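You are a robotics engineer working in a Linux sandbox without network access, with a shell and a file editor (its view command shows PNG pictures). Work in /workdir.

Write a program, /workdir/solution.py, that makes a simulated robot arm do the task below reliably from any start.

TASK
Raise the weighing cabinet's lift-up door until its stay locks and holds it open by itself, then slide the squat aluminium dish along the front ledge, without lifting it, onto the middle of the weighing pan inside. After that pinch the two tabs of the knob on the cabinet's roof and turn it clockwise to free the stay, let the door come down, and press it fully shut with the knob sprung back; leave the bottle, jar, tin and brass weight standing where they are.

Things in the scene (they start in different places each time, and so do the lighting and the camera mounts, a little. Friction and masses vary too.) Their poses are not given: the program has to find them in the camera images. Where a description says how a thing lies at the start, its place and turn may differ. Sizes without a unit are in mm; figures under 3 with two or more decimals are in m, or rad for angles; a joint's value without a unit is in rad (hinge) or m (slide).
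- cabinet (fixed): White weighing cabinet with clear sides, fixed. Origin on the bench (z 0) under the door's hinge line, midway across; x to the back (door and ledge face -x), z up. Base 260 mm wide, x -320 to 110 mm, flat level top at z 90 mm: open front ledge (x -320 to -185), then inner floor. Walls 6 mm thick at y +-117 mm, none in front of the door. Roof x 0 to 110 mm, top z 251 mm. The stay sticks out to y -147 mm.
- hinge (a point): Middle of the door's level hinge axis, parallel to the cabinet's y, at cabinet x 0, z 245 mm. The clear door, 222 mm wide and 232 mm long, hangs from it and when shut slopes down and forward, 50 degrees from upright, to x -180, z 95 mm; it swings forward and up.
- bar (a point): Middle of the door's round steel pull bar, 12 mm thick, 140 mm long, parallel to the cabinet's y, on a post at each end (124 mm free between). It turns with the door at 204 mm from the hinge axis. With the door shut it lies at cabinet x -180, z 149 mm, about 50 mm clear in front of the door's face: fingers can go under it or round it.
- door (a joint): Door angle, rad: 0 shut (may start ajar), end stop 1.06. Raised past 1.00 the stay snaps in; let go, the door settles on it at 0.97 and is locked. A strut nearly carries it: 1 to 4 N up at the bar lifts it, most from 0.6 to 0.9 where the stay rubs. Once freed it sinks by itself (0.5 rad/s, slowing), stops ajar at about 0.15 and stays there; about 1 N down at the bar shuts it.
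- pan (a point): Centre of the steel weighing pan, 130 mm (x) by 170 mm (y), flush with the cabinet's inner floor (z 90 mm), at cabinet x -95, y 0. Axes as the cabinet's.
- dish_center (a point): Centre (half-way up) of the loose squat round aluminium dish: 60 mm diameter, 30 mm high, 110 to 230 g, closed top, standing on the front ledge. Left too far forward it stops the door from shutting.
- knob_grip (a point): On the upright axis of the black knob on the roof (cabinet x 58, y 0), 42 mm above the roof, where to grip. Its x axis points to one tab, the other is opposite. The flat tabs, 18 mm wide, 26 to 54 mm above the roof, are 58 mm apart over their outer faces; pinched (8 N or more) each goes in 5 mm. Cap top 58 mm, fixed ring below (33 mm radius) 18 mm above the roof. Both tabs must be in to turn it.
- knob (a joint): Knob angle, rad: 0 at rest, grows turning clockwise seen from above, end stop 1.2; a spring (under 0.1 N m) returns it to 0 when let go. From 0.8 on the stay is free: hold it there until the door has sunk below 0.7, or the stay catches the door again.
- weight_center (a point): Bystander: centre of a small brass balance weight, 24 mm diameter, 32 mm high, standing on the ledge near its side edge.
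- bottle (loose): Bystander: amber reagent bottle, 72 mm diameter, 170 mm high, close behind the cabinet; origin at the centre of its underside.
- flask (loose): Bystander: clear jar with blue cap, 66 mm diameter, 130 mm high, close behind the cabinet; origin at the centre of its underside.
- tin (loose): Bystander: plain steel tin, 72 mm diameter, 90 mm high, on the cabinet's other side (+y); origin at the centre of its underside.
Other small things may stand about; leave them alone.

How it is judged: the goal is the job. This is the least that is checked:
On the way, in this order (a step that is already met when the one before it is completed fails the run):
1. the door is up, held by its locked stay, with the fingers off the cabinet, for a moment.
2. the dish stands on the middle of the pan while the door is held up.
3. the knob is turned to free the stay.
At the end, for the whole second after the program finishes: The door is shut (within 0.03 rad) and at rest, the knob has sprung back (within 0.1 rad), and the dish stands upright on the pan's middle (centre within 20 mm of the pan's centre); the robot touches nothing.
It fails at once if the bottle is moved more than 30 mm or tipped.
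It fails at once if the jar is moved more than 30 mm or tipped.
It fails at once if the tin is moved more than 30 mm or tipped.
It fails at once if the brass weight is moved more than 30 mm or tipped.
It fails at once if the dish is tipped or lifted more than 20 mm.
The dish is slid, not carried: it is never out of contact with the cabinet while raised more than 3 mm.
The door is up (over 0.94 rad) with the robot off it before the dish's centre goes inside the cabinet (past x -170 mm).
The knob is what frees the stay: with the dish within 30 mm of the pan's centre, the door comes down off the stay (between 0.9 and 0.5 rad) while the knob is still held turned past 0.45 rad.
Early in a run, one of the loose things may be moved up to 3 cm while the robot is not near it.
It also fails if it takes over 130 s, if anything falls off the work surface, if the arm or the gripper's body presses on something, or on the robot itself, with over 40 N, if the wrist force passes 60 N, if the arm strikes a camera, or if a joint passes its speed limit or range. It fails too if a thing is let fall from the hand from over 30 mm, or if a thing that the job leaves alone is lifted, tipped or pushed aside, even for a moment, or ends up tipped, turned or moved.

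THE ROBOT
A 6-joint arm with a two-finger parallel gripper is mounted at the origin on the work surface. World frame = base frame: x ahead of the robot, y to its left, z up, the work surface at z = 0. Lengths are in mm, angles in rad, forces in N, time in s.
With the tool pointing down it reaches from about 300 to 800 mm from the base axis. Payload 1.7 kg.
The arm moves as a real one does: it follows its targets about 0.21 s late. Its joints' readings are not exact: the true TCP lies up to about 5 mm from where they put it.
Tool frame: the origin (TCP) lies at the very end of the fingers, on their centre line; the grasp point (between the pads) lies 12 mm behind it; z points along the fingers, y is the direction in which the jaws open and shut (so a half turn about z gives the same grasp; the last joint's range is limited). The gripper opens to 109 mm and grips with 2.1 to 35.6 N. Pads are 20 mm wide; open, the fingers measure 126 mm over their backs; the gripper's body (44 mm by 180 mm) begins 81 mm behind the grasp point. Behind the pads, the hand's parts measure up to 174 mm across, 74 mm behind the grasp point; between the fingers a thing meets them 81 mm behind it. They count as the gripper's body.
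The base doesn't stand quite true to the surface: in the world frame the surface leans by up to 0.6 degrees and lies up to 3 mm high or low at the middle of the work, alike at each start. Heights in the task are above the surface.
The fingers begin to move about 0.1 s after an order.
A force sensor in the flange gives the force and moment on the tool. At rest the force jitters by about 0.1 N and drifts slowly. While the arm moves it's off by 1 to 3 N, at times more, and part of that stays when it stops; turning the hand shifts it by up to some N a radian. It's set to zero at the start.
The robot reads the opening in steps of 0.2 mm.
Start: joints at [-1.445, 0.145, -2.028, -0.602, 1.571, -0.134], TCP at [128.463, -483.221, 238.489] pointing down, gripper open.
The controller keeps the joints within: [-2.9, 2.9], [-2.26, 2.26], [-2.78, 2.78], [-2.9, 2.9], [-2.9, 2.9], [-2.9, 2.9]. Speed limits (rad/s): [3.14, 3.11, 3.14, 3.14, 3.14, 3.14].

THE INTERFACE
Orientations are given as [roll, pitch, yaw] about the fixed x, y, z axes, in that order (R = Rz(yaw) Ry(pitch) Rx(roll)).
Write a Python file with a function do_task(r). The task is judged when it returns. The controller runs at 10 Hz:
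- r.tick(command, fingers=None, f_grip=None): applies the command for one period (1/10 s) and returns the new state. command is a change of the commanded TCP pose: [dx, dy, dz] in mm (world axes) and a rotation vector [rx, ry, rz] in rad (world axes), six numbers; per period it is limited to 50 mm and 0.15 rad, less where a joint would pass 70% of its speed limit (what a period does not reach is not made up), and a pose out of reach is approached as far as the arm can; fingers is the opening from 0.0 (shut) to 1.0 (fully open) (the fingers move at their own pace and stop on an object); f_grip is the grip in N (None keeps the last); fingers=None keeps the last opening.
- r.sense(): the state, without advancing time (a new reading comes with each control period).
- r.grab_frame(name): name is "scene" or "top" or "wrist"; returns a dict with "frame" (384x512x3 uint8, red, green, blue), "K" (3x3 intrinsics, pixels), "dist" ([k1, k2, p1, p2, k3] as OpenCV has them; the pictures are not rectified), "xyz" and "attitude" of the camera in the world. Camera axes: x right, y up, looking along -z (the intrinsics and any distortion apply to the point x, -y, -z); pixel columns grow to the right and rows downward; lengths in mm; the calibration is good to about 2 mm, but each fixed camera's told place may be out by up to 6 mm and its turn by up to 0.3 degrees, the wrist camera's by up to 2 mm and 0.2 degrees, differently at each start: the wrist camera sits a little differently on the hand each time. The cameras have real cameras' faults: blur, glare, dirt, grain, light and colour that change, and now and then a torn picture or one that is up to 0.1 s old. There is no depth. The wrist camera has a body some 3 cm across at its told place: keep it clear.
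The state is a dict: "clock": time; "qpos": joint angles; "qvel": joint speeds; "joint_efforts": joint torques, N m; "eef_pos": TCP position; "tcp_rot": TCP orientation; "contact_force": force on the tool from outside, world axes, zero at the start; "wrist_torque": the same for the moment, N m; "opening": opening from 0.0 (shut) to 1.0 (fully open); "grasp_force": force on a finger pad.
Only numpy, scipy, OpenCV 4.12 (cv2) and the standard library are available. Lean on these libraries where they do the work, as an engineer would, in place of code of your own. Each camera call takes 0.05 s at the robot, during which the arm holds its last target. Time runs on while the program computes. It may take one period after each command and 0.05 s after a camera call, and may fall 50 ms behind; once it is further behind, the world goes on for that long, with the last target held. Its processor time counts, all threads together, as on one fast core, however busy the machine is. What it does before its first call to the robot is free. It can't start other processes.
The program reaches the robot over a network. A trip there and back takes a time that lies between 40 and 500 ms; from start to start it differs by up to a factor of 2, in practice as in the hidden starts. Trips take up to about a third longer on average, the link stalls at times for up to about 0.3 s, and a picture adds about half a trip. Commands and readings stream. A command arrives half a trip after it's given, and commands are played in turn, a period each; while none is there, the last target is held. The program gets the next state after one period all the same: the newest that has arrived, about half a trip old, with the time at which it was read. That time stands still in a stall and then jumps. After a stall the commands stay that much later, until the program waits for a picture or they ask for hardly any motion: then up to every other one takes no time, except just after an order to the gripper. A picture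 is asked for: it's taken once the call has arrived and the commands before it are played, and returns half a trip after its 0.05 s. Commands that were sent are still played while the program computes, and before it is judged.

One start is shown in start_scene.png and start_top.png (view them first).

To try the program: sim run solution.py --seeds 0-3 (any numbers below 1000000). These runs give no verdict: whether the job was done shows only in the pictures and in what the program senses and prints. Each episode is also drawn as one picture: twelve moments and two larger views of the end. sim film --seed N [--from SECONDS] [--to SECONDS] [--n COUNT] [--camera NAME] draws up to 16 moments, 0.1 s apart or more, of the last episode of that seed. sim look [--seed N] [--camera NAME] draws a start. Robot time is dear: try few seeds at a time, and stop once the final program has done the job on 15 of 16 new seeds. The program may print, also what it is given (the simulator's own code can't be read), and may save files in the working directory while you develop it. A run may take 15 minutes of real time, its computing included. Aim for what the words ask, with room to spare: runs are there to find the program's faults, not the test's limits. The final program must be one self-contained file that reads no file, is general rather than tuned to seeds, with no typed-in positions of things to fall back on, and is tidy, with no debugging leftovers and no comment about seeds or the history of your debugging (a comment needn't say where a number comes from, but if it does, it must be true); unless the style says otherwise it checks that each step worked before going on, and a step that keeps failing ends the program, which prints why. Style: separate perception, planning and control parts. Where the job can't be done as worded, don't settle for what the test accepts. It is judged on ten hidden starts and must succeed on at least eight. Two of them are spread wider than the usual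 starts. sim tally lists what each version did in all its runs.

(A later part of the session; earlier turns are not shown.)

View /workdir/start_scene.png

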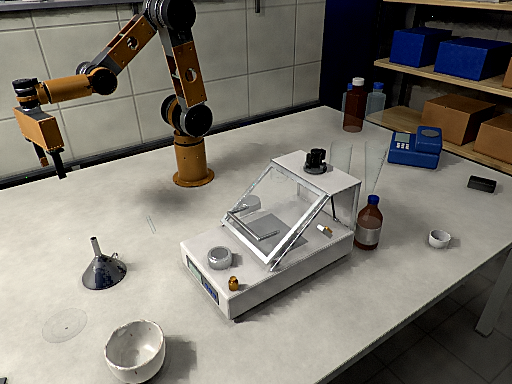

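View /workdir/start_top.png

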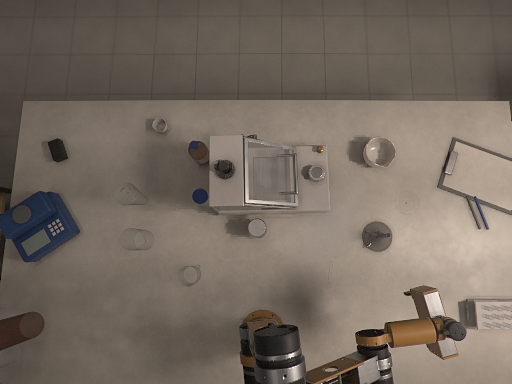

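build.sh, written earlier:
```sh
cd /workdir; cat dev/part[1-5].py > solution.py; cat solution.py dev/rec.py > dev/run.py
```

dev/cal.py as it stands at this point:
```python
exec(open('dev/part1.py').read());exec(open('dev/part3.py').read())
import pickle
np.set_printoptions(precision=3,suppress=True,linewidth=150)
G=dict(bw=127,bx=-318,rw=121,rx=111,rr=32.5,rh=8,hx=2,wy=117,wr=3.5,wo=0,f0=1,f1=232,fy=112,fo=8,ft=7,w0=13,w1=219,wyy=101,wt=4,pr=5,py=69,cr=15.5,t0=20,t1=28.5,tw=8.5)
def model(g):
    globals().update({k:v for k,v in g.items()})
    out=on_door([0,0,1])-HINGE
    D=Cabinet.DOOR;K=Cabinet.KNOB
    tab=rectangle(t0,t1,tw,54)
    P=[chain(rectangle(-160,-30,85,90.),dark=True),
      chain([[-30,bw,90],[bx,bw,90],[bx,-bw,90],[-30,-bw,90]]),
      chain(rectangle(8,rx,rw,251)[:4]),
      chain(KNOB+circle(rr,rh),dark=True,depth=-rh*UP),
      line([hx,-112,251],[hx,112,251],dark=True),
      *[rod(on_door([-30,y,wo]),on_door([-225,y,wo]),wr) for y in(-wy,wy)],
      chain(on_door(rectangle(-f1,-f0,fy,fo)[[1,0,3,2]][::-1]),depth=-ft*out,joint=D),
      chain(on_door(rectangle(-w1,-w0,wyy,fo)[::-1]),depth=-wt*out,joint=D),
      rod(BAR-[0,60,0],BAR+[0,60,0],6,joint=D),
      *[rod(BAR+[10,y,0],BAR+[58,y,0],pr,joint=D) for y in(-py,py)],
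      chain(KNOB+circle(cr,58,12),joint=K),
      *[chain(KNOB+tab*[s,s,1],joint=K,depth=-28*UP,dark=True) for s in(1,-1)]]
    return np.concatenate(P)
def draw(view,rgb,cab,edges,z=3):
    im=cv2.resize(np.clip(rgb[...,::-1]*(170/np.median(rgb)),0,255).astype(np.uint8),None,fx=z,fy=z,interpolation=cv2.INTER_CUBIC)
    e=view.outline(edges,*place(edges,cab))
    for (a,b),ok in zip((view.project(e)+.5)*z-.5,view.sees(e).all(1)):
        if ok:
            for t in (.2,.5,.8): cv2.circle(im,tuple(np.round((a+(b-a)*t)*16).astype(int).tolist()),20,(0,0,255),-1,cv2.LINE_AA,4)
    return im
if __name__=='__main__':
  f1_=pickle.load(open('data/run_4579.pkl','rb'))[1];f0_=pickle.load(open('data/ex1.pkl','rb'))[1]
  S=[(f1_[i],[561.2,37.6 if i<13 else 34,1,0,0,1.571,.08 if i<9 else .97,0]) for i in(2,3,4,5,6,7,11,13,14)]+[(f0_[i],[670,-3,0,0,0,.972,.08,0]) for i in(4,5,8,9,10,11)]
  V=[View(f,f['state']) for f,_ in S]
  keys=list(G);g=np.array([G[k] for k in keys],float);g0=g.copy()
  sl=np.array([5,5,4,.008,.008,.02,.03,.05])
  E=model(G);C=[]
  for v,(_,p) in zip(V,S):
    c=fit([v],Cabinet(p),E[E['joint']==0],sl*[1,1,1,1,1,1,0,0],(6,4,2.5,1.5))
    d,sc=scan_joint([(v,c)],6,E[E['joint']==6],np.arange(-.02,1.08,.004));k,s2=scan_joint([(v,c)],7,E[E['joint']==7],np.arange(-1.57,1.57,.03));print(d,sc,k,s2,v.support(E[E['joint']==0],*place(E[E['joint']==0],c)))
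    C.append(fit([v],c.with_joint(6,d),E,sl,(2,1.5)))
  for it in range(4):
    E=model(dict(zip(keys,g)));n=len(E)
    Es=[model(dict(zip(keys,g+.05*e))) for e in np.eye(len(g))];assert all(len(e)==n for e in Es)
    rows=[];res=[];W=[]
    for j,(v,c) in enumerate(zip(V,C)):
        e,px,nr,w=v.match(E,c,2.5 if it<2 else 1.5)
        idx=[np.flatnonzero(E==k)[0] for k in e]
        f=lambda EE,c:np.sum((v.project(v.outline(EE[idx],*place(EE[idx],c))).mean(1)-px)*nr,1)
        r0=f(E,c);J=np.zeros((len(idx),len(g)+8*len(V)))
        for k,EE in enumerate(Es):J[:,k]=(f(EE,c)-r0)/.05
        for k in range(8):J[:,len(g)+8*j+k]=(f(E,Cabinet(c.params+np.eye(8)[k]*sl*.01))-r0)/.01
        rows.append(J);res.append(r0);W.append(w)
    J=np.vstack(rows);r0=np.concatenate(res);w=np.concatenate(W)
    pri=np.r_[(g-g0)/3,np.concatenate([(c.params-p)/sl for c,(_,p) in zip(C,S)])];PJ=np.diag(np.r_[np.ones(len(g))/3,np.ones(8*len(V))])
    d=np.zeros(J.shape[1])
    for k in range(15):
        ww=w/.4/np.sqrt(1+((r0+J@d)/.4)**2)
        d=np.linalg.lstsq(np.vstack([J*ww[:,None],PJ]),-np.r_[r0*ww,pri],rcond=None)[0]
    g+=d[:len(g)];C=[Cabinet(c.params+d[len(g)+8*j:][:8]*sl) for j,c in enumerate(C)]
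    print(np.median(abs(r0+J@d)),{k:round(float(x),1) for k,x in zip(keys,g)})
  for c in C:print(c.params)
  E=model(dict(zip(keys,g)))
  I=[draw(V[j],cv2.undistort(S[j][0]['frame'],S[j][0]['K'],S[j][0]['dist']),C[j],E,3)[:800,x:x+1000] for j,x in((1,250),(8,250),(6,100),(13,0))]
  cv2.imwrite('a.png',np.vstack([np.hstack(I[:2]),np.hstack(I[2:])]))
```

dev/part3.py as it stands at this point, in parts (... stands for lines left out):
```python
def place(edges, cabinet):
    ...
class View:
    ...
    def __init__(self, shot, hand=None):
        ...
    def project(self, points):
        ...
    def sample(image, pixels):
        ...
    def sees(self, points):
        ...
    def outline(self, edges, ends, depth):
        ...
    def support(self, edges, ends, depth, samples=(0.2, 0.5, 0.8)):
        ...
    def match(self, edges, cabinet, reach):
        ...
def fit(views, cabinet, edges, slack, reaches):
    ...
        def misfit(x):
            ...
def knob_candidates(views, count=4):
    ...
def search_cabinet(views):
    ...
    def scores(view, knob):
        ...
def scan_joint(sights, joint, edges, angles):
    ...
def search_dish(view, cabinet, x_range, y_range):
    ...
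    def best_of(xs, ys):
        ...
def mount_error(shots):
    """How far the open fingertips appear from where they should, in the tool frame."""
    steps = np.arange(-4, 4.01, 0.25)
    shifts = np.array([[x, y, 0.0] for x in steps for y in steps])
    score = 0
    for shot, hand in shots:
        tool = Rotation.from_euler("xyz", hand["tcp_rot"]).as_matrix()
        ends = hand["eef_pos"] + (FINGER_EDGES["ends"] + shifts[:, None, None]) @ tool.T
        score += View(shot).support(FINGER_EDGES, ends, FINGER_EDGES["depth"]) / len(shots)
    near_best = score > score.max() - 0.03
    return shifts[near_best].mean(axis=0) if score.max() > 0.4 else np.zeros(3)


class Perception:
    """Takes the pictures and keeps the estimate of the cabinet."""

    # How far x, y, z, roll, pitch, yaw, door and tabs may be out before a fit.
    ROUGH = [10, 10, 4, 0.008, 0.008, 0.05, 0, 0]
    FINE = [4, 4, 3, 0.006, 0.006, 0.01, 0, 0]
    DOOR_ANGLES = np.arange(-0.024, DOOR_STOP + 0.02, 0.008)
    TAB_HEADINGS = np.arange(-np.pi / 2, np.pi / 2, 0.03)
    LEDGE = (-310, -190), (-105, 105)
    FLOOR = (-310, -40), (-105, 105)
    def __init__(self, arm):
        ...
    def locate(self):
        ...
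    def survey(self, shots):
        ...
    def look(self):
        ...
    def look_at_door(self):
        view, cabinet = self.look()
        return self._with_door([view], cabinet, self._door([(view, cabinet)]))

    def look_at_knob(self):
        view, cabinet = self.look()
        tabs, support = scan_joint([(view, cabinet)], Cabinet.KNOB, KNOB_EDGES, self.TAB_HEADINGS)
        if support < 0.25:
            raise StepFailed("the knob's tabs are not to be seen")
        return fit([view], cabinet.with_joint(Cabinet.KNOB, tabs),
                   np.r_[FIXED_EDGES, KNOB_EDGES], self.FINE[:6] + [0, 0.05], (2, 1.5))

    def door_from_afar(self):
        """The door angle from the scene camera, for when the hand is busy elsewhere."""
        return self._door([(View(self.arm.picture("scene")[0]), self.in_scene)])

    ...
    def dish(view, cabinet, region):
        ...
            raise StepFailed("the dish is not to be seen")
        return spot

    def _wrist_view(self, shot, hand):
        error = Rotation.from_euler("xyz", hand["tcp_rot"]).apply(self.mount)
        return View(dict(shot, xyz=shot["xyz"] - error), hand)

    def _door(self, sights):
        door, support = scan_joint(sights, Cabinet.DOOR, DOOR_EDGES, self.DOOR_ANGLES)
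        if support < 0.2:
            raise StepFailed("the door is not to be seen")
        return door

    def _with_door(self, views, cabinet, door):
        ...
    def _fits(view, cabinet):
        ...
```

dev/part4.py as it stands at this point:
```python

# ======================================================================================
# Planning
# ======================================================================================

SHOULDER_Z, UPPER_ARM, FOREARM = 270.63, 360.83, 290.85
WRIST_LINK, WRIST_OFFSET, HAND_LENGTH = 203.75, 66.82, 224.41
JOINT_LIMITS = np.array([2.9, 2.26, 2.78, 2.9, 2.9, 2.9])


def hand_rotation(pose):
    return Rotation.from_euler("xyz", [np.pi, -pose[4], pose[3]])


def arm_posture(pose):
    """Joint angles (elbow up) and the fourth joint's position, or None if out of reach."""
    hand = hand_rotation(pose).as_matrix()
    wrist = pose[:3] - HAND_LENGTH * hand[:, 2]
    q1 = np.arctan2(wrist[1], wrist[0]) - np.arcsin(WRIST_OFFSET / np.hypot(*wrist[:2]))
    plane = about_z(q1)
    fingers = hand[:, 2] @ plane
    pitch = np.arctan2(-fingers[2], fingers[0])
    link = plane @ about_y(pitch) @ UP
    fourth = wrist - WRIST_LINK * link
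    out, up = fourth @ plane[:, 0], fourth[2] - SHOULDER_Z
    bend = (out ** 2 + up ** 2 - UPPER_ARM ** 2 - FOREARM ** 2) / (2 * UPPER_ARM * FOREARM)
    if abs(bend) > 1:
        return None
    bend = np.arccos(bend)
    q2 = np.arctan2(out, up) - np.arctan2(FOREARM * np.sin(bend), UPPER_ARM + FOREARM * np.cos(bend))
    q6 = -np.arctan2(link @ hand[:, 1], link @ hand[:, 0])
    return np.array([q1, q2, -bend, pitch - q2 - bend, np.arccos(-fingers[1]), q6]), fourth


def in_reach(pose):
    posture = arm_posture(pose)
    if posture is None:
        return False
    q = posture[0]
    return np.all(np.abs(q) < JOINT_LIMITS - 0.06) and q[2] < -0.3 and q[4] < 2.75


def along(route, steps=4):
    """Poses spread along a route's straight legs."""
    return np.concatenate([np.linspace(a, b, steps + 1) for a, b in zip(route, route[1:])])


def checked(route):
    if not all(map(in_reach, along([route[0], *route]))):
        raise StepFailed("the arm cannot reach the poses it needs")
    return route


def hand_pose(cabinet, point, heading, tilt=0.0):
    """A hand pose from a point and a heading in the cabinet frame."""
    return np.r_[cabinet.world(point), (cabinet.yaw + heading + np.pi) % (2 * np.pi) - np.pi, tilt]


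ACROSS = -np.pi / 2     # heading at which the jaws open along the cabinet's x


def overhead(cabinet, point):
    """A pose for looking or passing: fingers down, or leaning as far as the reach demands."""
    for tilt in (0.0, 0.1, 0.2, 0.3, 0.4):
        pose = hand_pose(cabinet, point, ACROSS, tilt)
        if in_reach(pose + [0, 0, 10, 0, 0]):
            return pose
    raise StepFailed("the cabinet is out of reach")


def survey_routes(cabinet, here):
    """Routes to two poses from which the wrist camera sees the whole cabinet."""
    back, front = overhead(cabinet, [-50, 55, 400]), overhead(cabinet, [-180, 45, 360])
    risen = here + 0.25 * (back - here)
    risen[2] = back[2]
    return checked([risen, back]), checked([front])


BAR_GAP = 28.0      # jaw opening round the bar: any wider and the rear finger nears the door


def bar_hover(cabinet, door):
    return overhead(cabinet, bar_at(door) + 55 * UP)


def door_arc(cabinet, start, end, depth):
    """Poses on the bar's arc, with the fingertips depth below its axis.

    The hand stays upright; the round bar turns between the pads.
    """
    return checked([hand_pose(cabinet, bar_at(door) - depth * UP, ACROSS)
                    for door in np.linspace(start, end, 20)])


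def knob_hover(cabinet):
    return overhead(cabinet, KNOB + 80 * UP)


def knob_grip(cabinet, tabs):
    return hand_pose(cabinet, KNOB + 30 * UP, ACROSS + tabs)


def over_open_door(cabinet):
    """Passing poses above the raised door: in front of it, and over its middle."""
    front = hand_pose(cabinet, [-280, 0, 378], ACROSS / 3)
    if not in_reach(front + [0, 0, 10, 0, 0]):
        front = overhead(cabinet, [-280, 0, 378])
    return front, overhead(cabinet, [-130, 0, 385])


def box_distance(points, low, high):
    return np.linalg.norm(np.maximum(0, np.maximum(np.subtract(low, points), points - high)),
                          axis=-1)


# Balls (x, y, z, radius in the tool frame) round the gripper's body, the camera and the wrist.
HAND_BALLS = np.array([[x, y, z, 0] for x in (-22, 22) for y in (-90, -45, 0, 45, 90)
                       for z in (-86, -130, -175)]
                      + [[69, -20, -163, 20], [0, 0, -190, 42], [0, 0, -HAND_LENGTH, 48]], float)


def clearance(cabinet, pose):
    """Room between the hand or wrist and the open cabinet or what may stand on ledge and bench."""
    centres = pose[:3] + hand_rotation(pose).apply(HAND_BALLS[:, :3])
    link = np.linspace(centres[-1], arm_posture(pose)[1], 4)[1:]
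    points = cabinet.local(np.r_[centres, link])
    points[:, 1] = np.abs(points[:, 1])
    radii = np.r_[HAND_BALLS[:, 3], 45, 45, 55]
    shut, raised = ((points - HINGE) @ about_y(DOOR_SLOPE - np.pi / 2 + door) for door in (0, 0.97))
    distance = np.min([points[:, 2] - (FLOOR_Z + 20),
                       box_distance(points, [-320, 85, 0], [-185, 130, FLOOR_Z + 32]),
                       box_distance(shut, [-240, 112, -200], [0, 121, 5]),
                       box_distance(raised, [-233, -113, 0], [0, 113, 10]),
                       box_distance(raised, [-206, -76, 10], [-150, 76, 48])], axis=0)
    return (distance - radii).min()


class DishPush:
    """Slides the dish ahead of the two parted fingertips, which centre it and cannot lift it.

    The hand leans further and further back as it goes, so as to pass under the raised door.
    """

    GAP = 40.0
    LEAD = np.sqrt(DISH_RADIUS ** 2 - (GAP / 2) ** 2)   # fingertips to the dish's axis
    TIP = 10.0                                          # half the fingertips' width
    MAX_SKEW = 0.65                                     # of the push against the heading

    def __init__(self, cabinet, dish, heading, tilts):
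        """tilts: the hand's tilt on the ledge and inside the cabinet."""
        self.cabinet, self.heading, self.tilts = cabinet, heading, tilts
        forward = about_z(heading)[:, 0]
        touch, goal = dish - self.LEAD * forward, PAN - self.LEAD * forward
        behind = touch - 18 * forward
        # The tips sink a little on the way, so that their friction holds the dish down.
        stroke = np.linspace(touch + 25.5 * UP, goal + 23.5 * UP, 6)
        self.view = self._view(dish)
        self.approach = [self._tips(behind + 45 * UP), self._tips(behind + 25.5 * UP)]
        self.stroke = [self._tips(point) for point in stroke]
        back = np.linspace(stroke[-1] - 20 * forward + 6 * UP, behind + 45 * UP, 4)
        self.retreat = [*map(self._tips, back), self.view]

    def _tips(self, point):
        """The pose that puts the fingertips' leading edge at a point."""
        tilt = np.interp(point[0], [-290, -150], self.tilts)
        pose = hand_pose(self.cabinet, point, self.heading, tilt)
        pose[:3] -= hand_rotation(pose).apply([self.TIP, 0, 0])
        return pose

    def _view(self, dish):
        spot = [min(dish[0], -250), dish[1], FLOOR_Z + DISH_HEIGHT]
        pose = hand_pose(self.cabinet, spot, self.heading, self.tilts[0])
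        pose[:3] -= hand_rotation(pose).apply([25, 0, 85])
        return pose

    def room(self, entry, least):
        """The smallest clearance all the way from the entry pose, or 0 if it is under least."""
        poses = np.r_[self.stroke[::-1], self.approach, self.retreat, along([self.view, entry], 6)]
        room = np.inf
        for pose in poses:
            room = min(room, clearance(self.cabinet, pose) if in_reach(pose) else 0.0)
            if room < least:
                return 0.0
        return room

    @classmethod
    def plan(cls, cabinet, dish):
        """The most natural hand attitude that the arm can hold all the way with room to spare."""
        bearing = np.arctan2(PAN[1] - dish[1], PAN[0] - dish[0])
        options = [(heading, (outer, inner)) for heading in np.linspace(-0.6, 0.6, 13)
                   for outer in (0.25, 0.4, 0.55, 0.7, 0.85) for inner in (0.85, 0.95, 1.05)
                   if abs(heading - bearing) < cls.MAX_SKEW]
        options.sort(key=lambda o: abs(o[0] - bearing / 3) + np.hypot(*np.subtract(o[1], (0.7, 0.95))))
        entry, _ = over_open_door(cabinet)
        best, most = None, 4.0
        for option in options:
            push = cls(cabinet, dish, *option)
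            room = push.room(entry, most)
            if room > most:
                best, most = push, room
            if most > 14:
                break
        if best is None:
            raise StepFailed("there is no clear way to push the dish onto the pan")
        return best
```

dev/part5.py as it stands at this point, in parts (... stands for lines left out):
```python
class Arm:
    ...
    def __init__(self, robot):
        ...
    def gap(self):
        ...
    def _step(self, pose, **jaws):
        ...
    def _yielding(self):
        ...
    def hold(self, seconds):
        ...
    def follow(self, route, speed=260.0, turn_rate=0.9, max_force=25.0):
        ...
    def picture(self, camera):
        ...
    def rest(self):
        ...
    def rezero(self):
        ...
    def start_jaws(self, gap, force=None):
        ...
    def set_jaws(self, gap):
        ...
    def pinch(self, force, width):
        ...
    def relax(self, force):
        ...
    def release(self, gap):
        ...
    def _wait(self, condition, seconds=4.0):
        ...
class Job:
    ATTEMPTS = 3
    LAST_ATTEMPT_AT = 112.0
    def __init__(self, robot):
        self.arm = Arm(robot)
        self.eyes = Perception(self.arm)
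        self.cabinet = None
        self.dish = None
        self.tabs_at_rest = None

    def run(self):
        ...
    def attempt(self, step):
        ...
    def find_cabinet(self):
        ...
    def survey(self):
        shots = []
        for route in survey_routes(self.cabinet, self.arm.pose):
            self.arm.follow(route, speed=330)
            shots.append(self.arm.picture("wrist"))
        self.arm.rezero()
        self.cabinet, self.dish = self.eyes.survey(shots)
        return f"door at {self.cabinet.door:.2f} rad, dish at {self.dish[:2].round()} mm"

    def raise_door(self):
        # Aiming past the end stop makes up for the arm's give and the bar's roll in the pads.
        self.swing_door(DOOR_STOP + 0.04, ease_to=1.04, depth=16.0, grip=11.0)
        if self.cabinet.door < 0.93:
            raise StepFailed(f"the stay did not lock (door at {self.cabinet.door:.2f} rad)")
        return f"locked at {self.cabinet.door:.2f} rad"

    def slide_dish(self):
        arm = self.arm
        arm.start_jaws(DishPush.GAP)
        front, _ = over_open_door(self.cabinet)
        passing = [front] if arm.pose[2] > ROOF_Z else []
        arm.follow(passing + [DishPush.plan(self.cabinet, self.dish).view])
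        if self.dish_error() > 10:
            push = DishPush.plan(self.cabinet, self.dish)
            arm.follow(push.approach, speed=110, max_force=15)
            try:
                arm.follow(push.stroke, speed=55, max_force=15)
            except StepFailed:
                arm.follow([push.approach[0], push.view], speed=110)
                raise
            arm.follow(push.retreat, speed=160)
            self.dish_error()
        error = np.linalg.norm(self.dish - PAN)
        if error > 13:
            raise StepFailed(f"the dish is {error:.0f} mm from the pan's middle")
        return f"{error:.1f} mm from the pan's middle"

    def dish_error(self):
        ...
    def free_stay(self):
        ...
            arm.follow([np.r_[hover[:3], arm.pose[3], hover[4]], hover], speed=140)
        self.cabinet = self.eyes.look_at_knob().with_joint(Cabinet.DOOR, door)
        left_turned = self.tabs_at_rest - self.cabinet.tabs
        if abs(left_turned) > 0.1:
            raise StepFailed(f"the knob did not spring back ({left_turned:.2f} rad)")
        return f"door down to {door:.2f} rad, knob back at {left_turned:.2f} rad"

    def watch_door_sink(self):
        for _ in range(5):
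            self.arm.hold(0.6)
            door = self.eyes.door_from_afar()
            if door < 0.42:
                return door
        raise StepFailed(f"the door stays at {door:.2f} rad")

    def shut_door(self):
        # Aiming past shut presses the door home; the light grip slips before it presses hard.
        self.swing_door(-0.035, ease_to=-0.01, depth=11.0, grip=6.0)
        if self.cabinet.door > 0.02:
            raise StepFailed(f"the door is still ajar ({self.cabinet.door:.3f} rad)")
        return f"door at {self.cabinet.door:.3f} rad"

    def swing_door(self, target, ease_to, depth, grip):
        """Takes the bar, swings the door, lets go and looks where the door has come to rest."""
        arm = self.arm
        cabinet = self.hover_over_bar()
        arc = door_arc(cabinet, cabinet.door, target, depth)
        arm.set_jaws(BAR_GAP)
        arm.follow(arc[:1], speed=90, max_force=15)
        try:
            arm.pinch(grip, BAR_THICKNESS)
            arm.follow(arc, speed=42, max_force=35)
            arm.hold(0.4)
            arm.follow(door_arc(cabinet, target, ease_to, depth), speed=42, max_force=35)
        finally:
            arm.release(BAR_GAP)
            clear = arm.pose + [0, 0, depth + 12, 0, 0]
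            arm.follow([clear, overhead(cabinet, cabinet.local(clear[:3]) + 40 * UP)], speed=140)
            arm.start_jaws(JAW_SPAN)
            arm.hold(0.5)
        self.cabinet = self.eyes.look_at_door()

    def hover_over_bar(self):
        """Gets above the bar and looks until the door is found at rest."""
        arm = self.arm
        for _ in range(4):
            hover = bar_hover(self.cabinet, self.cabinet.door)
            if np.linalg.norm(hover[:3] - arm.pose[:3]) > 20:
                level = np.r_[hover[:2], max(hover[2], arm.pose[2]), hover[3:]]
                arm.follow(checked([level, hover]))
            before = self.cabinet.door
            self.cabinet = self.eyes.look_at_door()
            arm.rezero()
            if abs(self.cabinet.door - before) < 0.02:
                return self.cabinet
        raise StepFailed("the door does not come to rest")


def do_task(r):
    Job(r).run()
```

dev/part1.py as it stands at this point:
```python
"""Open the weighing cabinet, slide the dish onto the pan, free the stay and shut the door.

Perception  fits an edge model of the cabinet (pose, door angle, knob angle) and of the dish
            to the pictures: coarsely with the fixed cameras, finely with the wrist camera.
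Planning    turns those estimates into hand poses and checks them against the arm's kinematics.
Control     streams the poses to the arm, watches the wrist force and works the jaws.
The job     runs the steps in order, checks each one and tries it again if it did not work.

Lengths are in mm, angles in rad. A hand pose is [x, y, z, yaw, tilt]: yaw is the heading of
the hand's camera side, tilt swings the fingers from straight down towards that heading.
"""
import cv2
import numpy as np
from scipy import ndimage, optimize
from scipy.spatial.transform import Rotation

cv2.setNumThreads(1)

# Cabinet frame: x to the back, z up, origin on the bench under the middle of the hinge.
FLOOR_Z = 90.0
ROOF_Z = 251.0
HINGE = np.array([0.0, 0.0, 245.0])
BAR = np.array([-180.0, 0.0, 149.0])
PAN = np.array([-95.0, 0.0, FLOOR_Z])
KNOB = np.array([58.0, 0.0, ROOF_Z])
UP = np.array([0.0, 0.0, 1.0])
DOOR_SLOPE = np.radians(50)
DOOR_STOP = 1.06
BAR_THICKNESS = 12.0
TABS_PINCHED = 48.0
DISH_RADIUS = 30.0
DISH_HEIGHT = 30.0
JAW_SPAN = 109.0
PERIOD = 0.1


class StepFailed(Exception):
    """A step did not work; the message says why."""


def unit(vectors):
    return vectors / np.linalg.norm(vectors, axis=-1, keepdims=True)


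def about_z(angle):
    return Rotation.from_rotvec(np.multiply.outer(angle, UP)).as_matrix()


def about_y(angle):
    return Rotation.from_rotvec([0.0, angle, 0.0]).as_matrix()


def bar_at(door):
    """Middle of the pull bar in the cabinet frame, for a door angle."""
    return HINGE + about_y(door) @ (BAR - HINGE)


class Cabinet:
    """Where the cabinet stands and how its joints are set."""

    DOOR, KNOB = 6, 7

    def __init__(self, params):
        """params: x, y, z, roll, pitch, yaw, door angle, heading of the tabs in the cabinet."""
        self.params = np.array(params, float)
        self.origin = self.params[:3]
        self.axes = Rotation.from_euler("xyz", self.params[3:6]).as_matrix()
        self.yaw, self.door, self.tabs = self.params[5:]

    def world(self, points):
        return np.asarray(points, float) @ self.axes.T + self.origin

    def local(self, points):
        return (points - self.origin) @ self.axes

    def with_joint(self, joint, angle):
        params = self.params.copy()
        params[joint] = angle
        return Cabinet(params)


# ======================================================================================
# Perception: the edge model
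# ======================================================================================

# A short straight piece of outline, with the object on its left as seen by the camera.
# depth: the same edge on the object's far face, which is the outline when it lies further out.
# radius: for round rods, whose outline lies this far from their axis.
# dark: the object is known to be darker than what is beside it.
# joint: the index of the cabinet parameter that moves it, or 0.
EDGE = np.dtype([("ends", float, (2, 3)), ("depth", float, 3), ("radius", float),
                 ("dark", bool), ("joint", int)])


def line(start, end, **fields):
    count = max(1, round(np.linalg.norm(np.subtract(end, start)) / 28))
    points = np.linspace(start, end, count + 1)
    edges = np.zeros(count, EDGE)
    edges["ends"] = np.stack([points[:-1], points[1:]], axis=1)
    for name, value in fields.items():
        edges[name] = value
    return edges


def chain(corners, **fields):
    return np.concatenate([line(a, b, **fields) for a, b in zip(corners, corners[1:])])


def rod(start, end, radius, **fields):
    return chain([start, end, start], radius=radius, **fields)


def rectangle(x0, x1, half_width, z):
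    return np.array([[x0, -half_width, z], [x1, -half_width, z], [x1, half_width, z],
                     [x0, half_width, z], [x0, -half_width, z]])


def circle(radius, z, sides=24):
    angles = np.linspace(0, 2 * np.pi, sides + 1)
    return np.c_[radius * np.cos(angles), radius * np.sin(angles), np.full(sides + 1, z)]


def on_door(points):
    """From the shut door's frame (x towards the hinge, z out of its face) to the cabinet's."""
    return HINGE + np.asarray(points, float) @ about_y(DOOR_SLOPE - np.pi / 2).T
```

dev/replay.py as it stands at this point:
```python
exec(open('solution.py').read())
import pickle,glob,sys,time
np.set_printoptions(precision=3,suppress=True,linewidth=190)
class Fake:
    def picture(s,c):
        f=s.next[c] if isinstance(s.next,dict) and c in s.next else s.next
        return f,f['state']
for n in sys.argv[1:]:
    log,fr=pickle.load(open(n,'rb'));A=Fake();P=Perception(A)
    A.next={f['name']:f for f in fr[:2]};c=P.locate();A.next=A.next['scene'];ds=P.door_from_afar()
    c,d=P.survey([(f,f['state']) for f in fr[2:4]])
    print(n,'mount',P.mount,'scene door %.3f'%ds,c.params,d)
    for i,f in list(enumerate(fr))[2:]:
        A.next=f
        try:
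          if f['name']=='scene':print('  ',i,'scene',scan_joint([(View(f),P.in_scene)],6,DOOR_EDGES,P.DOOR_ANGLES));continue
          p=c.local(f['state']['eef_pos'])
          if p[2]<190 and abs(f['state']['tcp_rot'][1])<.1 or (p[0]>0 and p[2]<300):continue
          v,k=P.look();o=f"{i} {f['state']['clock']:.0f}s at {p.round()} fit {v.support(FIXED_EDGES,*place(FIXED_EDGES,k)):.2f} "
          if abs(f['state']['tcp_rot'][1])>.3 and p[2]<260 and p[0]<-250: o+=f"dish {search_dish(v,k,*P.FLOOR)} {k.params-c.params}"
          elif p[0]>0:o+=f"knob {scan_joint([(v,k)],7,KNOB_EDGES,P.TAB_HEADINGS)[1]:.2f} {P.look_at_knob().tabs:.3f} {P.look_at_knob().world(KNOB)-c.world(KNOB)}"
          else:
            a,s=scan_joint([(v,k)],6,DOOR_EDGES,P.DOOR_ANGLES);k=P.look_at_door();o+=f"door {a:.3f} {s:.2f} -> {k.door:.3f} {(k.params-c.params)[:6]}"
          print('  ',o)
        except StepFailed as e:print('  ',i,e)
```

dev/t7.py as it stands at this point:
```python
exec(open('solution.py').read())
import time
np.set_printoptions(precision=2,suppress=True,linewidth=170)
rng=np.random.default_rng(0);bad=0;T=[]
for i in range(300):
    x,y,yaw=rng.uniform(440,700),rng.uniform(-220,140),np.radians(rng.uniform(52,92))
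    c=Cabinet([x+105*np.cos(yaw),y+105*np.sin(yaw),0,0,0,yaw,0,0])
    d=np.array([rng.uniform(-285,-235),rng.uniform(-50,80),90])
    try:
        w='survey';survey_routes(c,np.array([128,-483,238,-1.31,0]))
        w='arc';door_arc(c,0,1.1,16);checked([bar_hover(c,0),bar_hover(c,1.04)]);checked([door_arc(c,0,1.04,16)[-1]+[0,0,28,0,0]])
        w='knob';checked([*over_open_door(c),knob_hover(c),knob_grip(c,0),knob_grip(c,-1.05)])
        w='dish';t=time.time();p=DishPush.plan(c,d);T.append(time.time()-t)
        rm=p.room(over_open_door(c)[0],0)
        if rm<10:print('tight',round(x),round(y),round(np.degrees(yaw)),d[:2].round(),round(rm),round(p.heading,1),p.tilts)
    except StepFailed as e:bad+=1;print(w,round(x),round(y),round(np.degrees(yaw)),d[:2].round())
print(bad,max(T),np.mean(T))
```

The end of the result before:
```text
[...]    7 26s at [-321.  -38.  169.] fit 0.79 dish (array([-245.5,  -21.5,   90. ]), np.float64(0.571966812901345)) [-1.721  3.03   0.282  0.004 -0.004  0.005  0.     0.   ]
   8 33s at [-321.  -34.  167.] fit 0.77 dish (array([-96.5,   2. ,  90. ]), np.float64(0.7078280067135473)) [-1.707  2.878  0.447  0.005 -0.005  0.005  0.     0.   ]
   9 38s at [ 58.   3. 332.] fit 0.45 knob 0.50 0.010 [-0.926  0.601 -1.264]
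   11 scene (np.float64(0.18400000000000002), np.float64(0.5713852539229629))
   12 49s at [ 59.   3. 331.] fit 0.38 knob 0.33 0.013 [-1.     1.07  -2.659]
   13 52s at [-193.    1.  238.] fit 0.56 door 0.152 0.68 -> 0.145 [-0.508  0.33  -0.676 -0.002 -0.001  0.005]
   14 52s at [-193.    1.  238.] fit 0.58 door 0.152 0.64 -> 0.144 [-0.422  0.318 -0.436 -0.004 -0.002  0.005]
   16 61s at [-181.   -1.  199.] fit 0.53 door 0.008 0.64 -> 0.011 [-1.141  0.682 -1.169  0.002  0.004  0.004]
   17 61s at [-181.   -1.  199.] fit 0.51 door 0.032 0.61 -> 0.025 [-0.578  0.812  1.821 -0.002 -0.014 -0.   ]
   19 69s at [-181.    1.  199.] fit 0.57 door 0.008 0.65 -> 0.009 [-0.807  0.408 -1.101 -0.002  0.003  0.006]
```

```bash
cd /workdir; cat > dev/t9.py <<'E'
exec(open('solution.py').read())
import pickle
exec('def draw'+open('dev/cal.py').read().split('def draw')[1].split("if __name__")[0])
np.set_printoptions(precision=3,suppress=True,linewidth=190)
class Fake:
    def picture(s,c):
        f=s.next[c] if isinstance(s.next,dict) and c in s.next else s.next
        return f,f['state']
I=[]
for n,i in((9768,17),(4758,14),(2324,17),(9768,12)):
    log,fr=pickle.load(open(f'data/run_{n}.pkl','rb'));A=Fake();P=Perception(A)
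    A.next={f['name']:f for f in fr[:2]};c=P.locate()
    c,d=P.survey([(f,f['state']) for f in fr[2:4]])
    A.next=f=fr[i];v,_=P.look();k=P.look_at_door() if i!=12 else P.look_at_knob()
    I.append(draw(v,cv2.undistort(f['frame'],f['K'],f['dist']),k,np.r_[FIXED_EDGES,DOOR_EDGES if i!=12 else KNOB_EDGES],3)[:950,350:1350])
cv2.imwrite('a.png',np.vstack([np.hstack(I[:2]),np.hstack(I[2:])]))
E
python3 dev/t9.py
```

View /workdir/a.png

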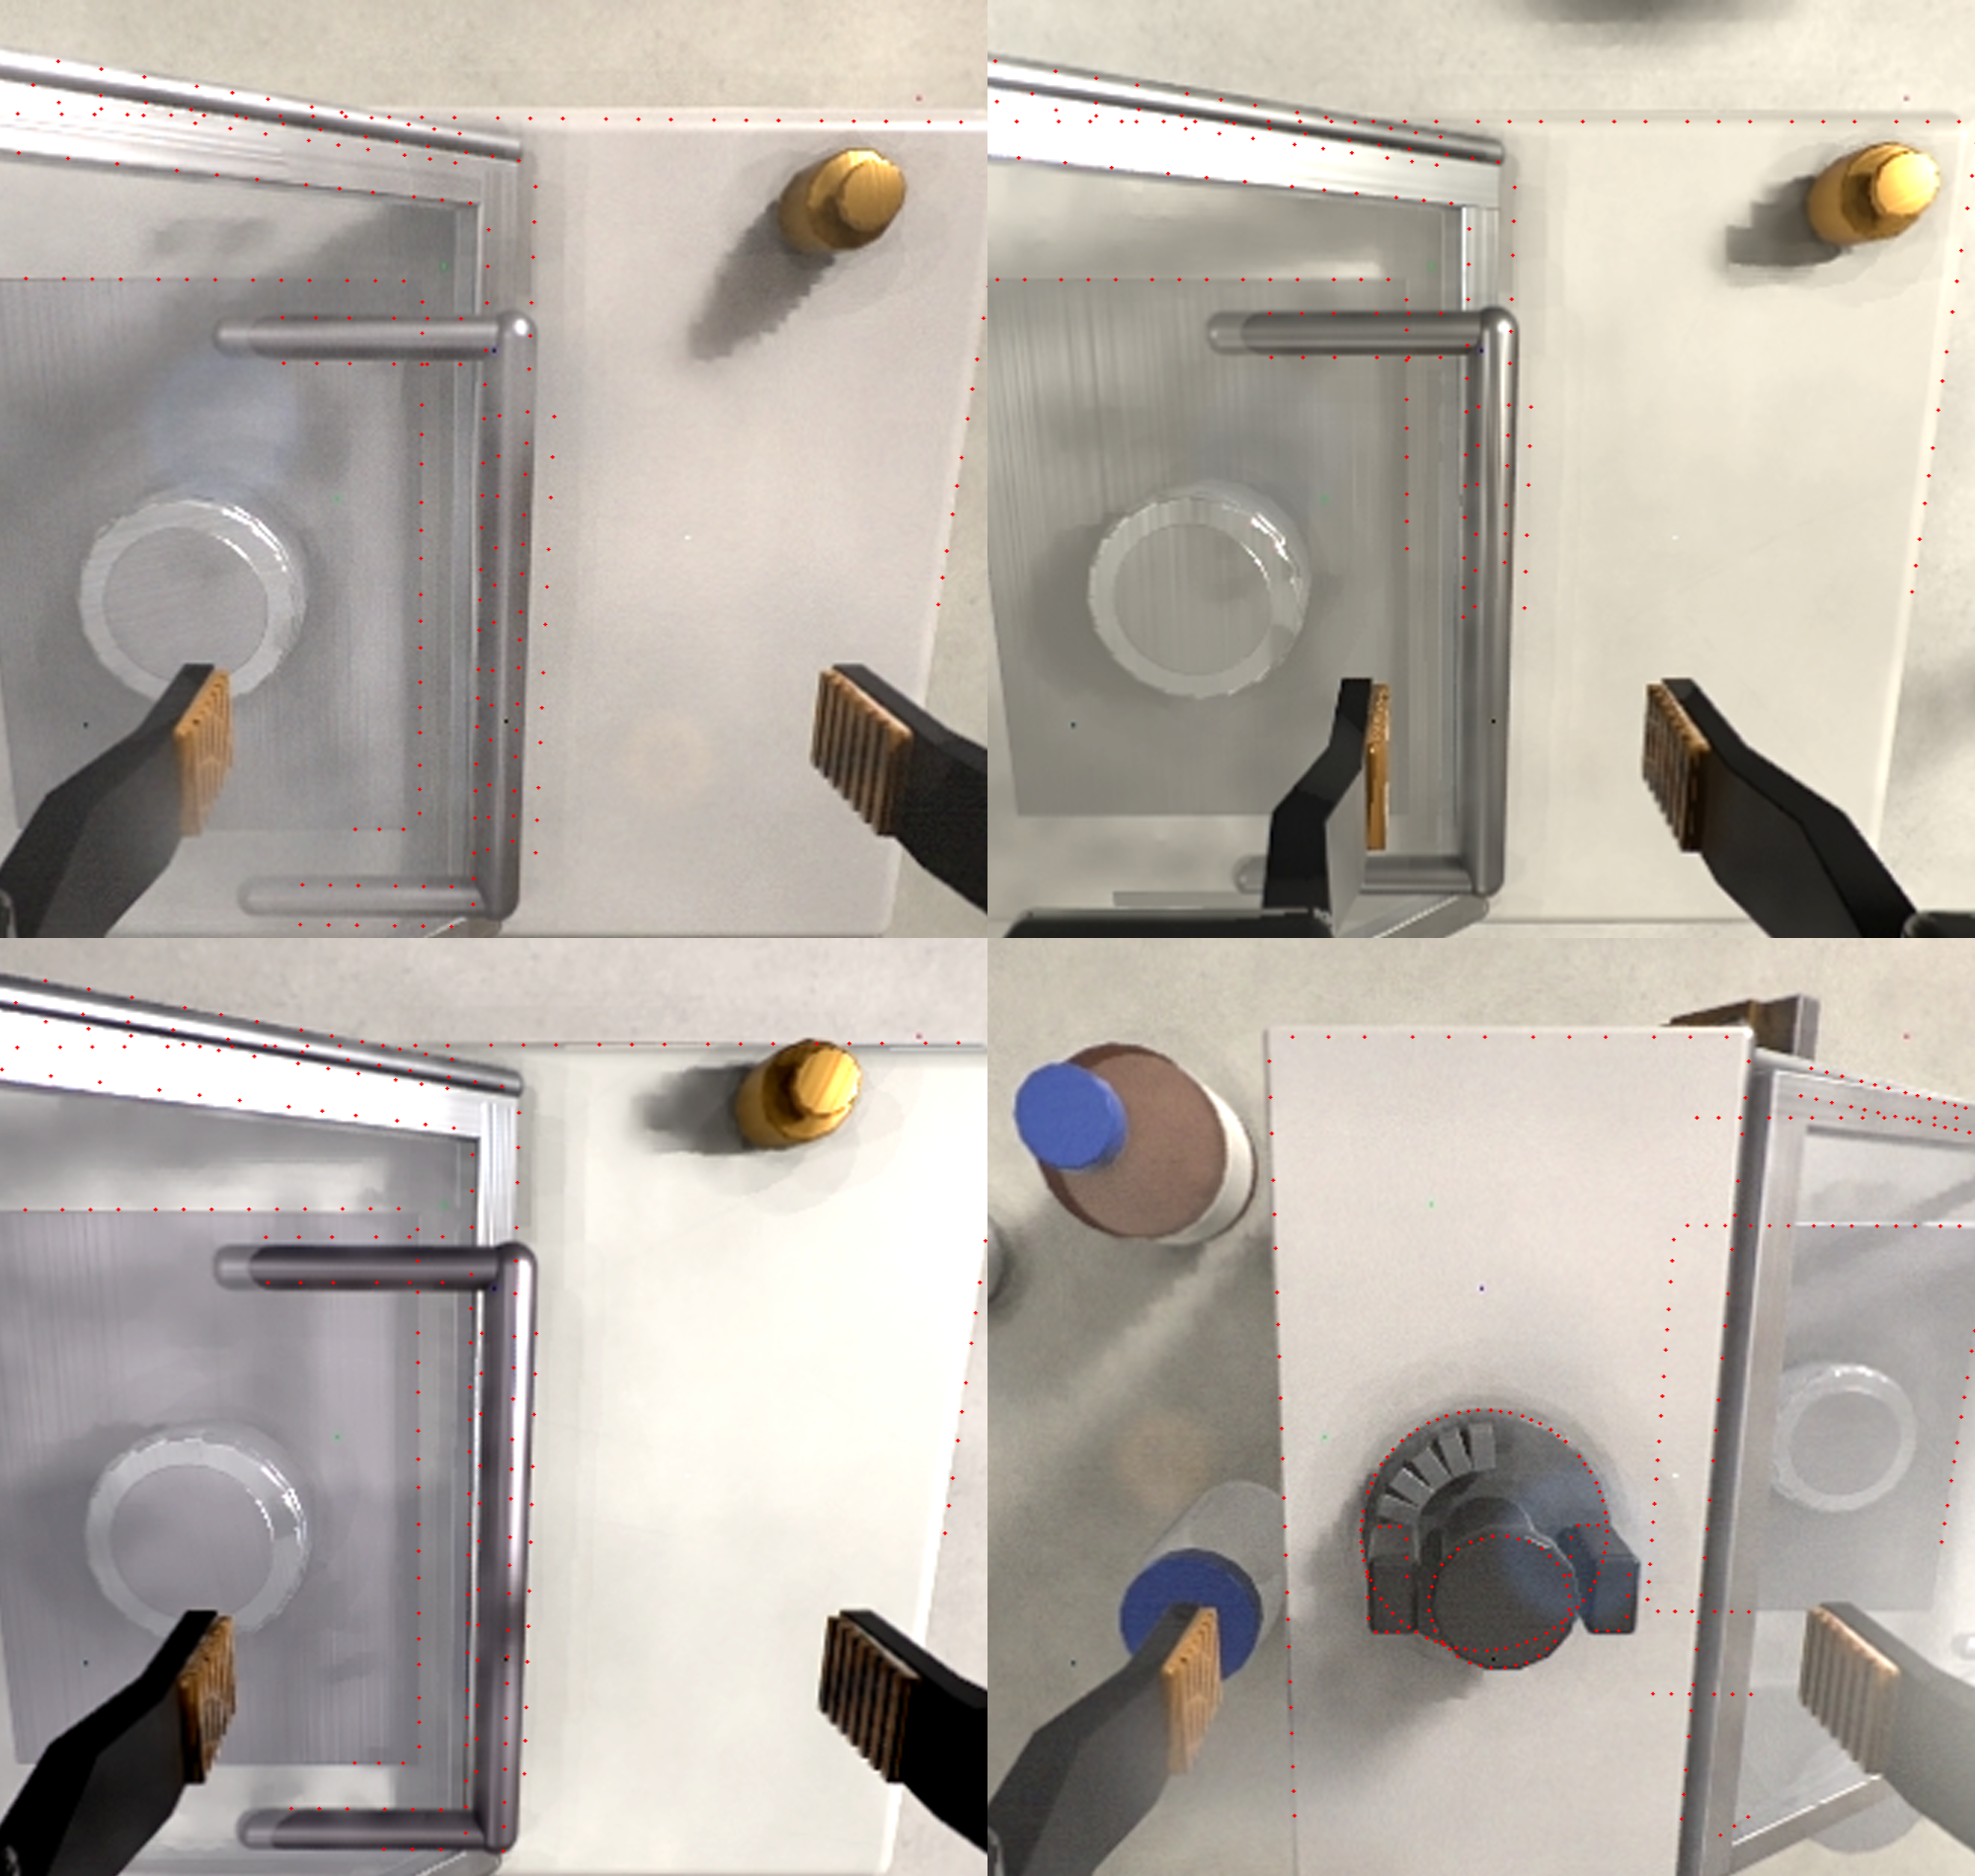

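```bash
cd /workdir; python3 - <<'E'
def sub(f,a,b):
    s=open(f).read();assert a in s,a;open(f,'w').write(s.replace(a,b))
p='dev/part3.py'
sub(p,"FINE = [4, 4, 3, 0.006, 0.006, 0.01, 0, 0]","FINE = [4, 4, 3, 0.004, 0.004, 0.006, 0, 0]")
sub(p,"DOOR_ANGLES = np.arange(-0.024, DOOR_STOP + 0.02, 0.008)","DOOR_ANGLES = np.arange(-0.024, DOOR_STOP + 0.02, 0.006)")
sub(p,'''        view, cabinet = self.look()
        return self._with_door([view], cabinet, self._door([(view, cabinet)]))
''','''        """The cabinet with its door angle, seen from above and from the scene camera's side."""
        view, cabinet = self.look()
        cabinet = self._with_door([view], cabinet, self._door([(view, cabinet)]))
        from_side, _ = self._scan_scene()
        if abs(from_side - cabinet.door) < 0.05:
            cabinet = cabinet.with_joint(Cabinet.DOOR, (cabinet.door + from_side) / 2)
        return cabinet
''')
sub(p,'''        return self._door([(View(self.arm.picture("scene")[0]), self.in_scene)])
''','''        door, support = self._scan_scene()
        return door if support > 0.2 else None
''')
sub(p,'''"""The door angle from the scene camera, for when the hand is busy elsewhere."""''','''"""The door angle from the scene camera alone, or None if that picture is unclear."""''')
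sub(p,'''    def _door(self''','''    def _scan_scene(self):
        view = View(self.arm.picture("scene")[0])
        return scan_joint([(view, self.in_scene)], Cabinet.DOOR, DOOR_EDGES, self.DOOR_ANGLES)

    def _door(self''')
p='dev/part4.py'
sub(p,'''def survey_routes(''','''def lookout(cabinet):
    """From here the wrist camera sees the whole cabinet, with the bar clear of the door's frame."""
    return overhead(cabinet, [-35, 55, 385])


def survey_routes(''')
sub(p,"back, front = overhead(cabinet, [-50, 55, 400]), overhead","back, front = lookout(cabinet), overhead")
sub(p,'''def bar_hover(cabinet, door):
    return overhead(cabinet, bar_at(door) + 55 * UP)''','''def bar_approach(cabinet, here):
    """Across to above the bar without sinking, then down to just over it."""
    over = bar_at(cabinet.door) + 30 * UP
    level = [*over[:2], max(over[2], min(cabinet.local(here[:3])[2], 330))]
    return checked([overhead(cabinet, level), overhead(cabinet, over)])''')
sub(p,"touch, goal = dish - self.LEAD * forward, PAN - self.LEAD * forward","touch, goal = dish - self.LEAD * forward, PAN - (self.LEAD - self.SLACK) * forward")
sub(p,"    TIP = 10.0  ","    SLACK = 3.0                                         # the dish nestles in between the pads\n    TIP = 10.0  ")
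p='dev/part5.py'
s=open(p).read()
a=s.index('    def raise_door(');b=s.index('    def slide_dish(')
s=s[:a]+'''    def raise_door(self):
        # Aiming past the end stop makes up for the arm's give and the bar's roll in the pads.
        self.swing_door(DOOR_STOP + 0.04, ease_to=1.04, depth=16.0, grip=11.0)
        self.arm.follow([overhead(self.cabinet, bar_at(DOOR_LOCKED) + 60 * UP)])
        self.cabinet = self.eyes.look_at_door()
        if self.cabinet.door < DOOR_LOCKED - 0.035:
            raise StepFailed(f"the stay did not lock (door at {self.cabinet.door:.2f} rad)")
        return f"locked at {self.cabinet.door:.2f} rad"

'''+s[b:]
a=s.index('    def watch_door_sink(');b=s.index('def do_task')
s=s[:a]+'''    def watch_door_sink(self):
        for _ in range(5):
            self.arm.hold(0.6)
            door = self.eyes.door_from_afar()
            if door is not None and door < 0.42:
                return door
        raise StepFailed("the door is not seen to come down")

    def shut_door(self):
        # Aiming past shut presses the door home; the light grip slips before it presses hard.
        self.swing_door(-0.04, ease_to=-0.015, depth=11.0, grip=6.0)
        self.arm.follow([overhead(self.cabinet, [-150, 10, 330]), lookout(self.cabinet)])
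        self.cabinet = self.eyes.look_at_door()
        if self.cabinet.door > 0.022:
            raise StepFailed(f"the door is still ajar ({self.cabinet.door:.3f} rad)")
        return f"door at {self.cabinet.door:.3f} rad"

    def swing_door(self, target, ease_to, depth, grip):
        """Takes the bar, swings the door to the target, eases off and lets go."""
        arm = self.arm
        if not self.door_known:
            self.wait_for_door()
        self.door_known = False
        cabinet = self.cabinet
        arc = door_arc(cabinet, cabinet.door, target, depth)
        arm.start_jaws(BAR_GAP)
        arm.follow(bar_approach(cabinet, arm.pose))
        arm.set_jaws(BAR_GAP)
        arm.follow(arc[:1], speed=70, max_force=15)
        try:
            arm.pinch(grip, BAR_THICKNESS)
            arm.follow(arc, speed=42, max_force=35)
            arm.hold(0.4)
            arm.follow(door_arc(cabinet, target, ease_to, depth), speed=42, max_force=35)
        finally:
            arm.release(BAR_GAP)
            arm.follow([arm.pose + [0, 0, depth + 20, 0, 0]], speed=120)
            arm.start_jaws(JAW_SPAN)

    def wait_for_door(self):
        """Looks from above the cabinet until the door is found at rest."""
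        arm, pose = self.arm, lookout(self.cabinet)
        arm.start_jaws(JAW_SPAN)
        arm.follow([overhead(self.cabinet, [*self.cabinet.local(arm.pose[:3])[:2], 375]), pose])
        for _ in range(5):
            before = self.cabinet.door
            self.cabinet = self.eyes.look_at_door()
            if abs(self.cabinet.door - before) < 0.025:
                arm.rezero()
                return
        raise StepFailed("the door does not come to rest")


'''+s[b:]
s=s.replace("        self.tabs_at_rest = None\n","        self.tabs_at_rest = None\n        self.door_known = False     # whether the door is at rest where it was last seen\n")
s=s.replace("        self.cabinet, self.dish = self.eyes.survey(shots)\n","        self.cabinet, self.dish = self.eyes.survey(shots)\n        self.door_known = True\n")
open(p,'w').write(s)
sub('dev/part1.py',"DOOR_STOP = 1.06\n","DOOR_LOCKED = 0.97\nDOOR_STOP = 1.06\n")
sub('dev/replay.py',"k=P.look_at_door();","k=P._with_door([v],k,a);")
sub('dev/t7.py',"checked([bar_hover(c,0),bar_hover(c,1.04)]);checked([door_arc(c,0,1.04,16)[-1]+[0,0,28,0,0]])","bar_approach(c,lookout(c));checked([door_arc(c,0,1.04,16)[-1]+[0,0,36,0,0]]);overhead(c,[58,0,375])")
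E
sh dev/build.sh; python3 dev/t7.py; sim run dev/run.py --seeds 5,6,18,20
```

```text
knob 681 128 53 [-242.   78.]
knob 697 74 57 [-243.  -16.]
tight 524 -164 92 [-239.  -12.] 8 -0.5 (0.7, 0.95)
tight 532 -216 89 [-273.  -15.] 7 -0.5 (0.7, 1.05)
tight 457 -205 74 [-276.  -40.] 9 -0.4 (0.7, 0.95)
dish 532 -205 91 [-281.  -47.]
dish 443 115 65 [-243.   75.]
tight 523 -209 80 [-280.  -44.] 10 -0.4 (0.7, 0.95)
4 0.10823702812194824 0.0172122378607054
seed 5: ran (65.76 s, 1.97 s of it while the program computed)
  peaks (forces smoothed over 0.04 s; joint_speed as a share of its limit): {'wrist_N': 21.25, 'joint_speed': 0.35}
  printed:
      0.9 s  find cabinet: at (683, -28) mm, turned 65 degrees
      6.6 s  survey: door at 0.09 rad, dish at [-277.    2.] mm
     21.1 s  raise door: locked at 0.96 rad
     33.0 s  slide dish: 1.5 mm from the pan's middle
     50.6 s  free stay: door down to 0.14 rad, knob back at -0.00 rad
     64.3 s  shut door: door at -0.003 rad
    Done: the dish is on the pan, the door is shut and the knob is back.
    saved data/run_1630.pkl
seed 6: ran (63.76 s, 2.02 s of it while the program computed)
  peaks (forces smoothed over 0.04 s; joint_speed as a share of its limit): {'wrist_N': 16.07, 'joint_speed': 0.35}
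  printed:
      0.6 s  find cabinet: at (630, -14) mm, turned 69 degrees
      6.0 s  survey: door at 0.11 rad, dish at [-245.   26.] mm
     19.6 s  raise door: locked at 0.97 rad
     30.6 s  slide dish: 3.0 mm from the pan's middle
     49.6 s  free stay: door down to 0.17 rad, knob back at 0.01 rad
     62.3 s  shut door: door at 0.003 rad
    Done: the dish is on the pan, the door is shut and the knob is back.
    saved data/run_1139.pkl
seed 18: ran (68.46 s, 1.8 s of it while the program computed)
  peaks (forces smoothed over 0.04 s; joint_speed as a share of its limit): {'wrist_N': 22.73, 'joint_speed': 0.36}
  printed:
      1.0 s  find cabinet: at (623, 110) mm, turned 57 degrees
      6.9 s  survey: door at 0.12 rad, dish at [-250.  -25.] mm
     21.1 s  raise door: locked at 0.98 rad
     32.6 s  slide dish: 1.6 mm from the pan's middle
     52.8 s  free stay: door down to 0.14 rad, knob back at 0.01 rad
     67.0 s  shut door: door at 0.005 rad
    Done: the dish is on the pan, the door is shut and the knob is back.
    saved data/run_8579.pkl
seed 20: ran (69.38 s, 1.94 s of it while the program computed)
  peaks (forces smoothed over 0.04 s; joint_speed as a share of its limit): {'wrist_N': 22.96, 'joint_speed': 0.37}
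  printed:
      1.0 s  find cabinet: at (547, 142) mm, turned 74 degrees
      6.9 s  survey: door at 0.09 rad, dish at [-258.   22.] mm
     21.2 s  raise door: locked at 0.97 rad
     32.7 s  slide dish: 1.5 mm from the pan's middle
     52.8 s  free stay: door down to 0.09 rad, knob back at 0.00 rad
     67.9 s  shut door: door at -0.004 rad
    Done: the dish is on the pan, the door is shut and the knob is back.
    saved data/run_7031.pkl
seed 5 drawn, picture: /workdir/pics/film_10_5.png
seed 6 drawn, picture: /workdir/pics/film_10_6.png
seed 18 drawn, picture: /workdir/pics/film_10_18.png
seed 20 drawn, picture: /workdir/pics/film_10_20.png
4 run
```

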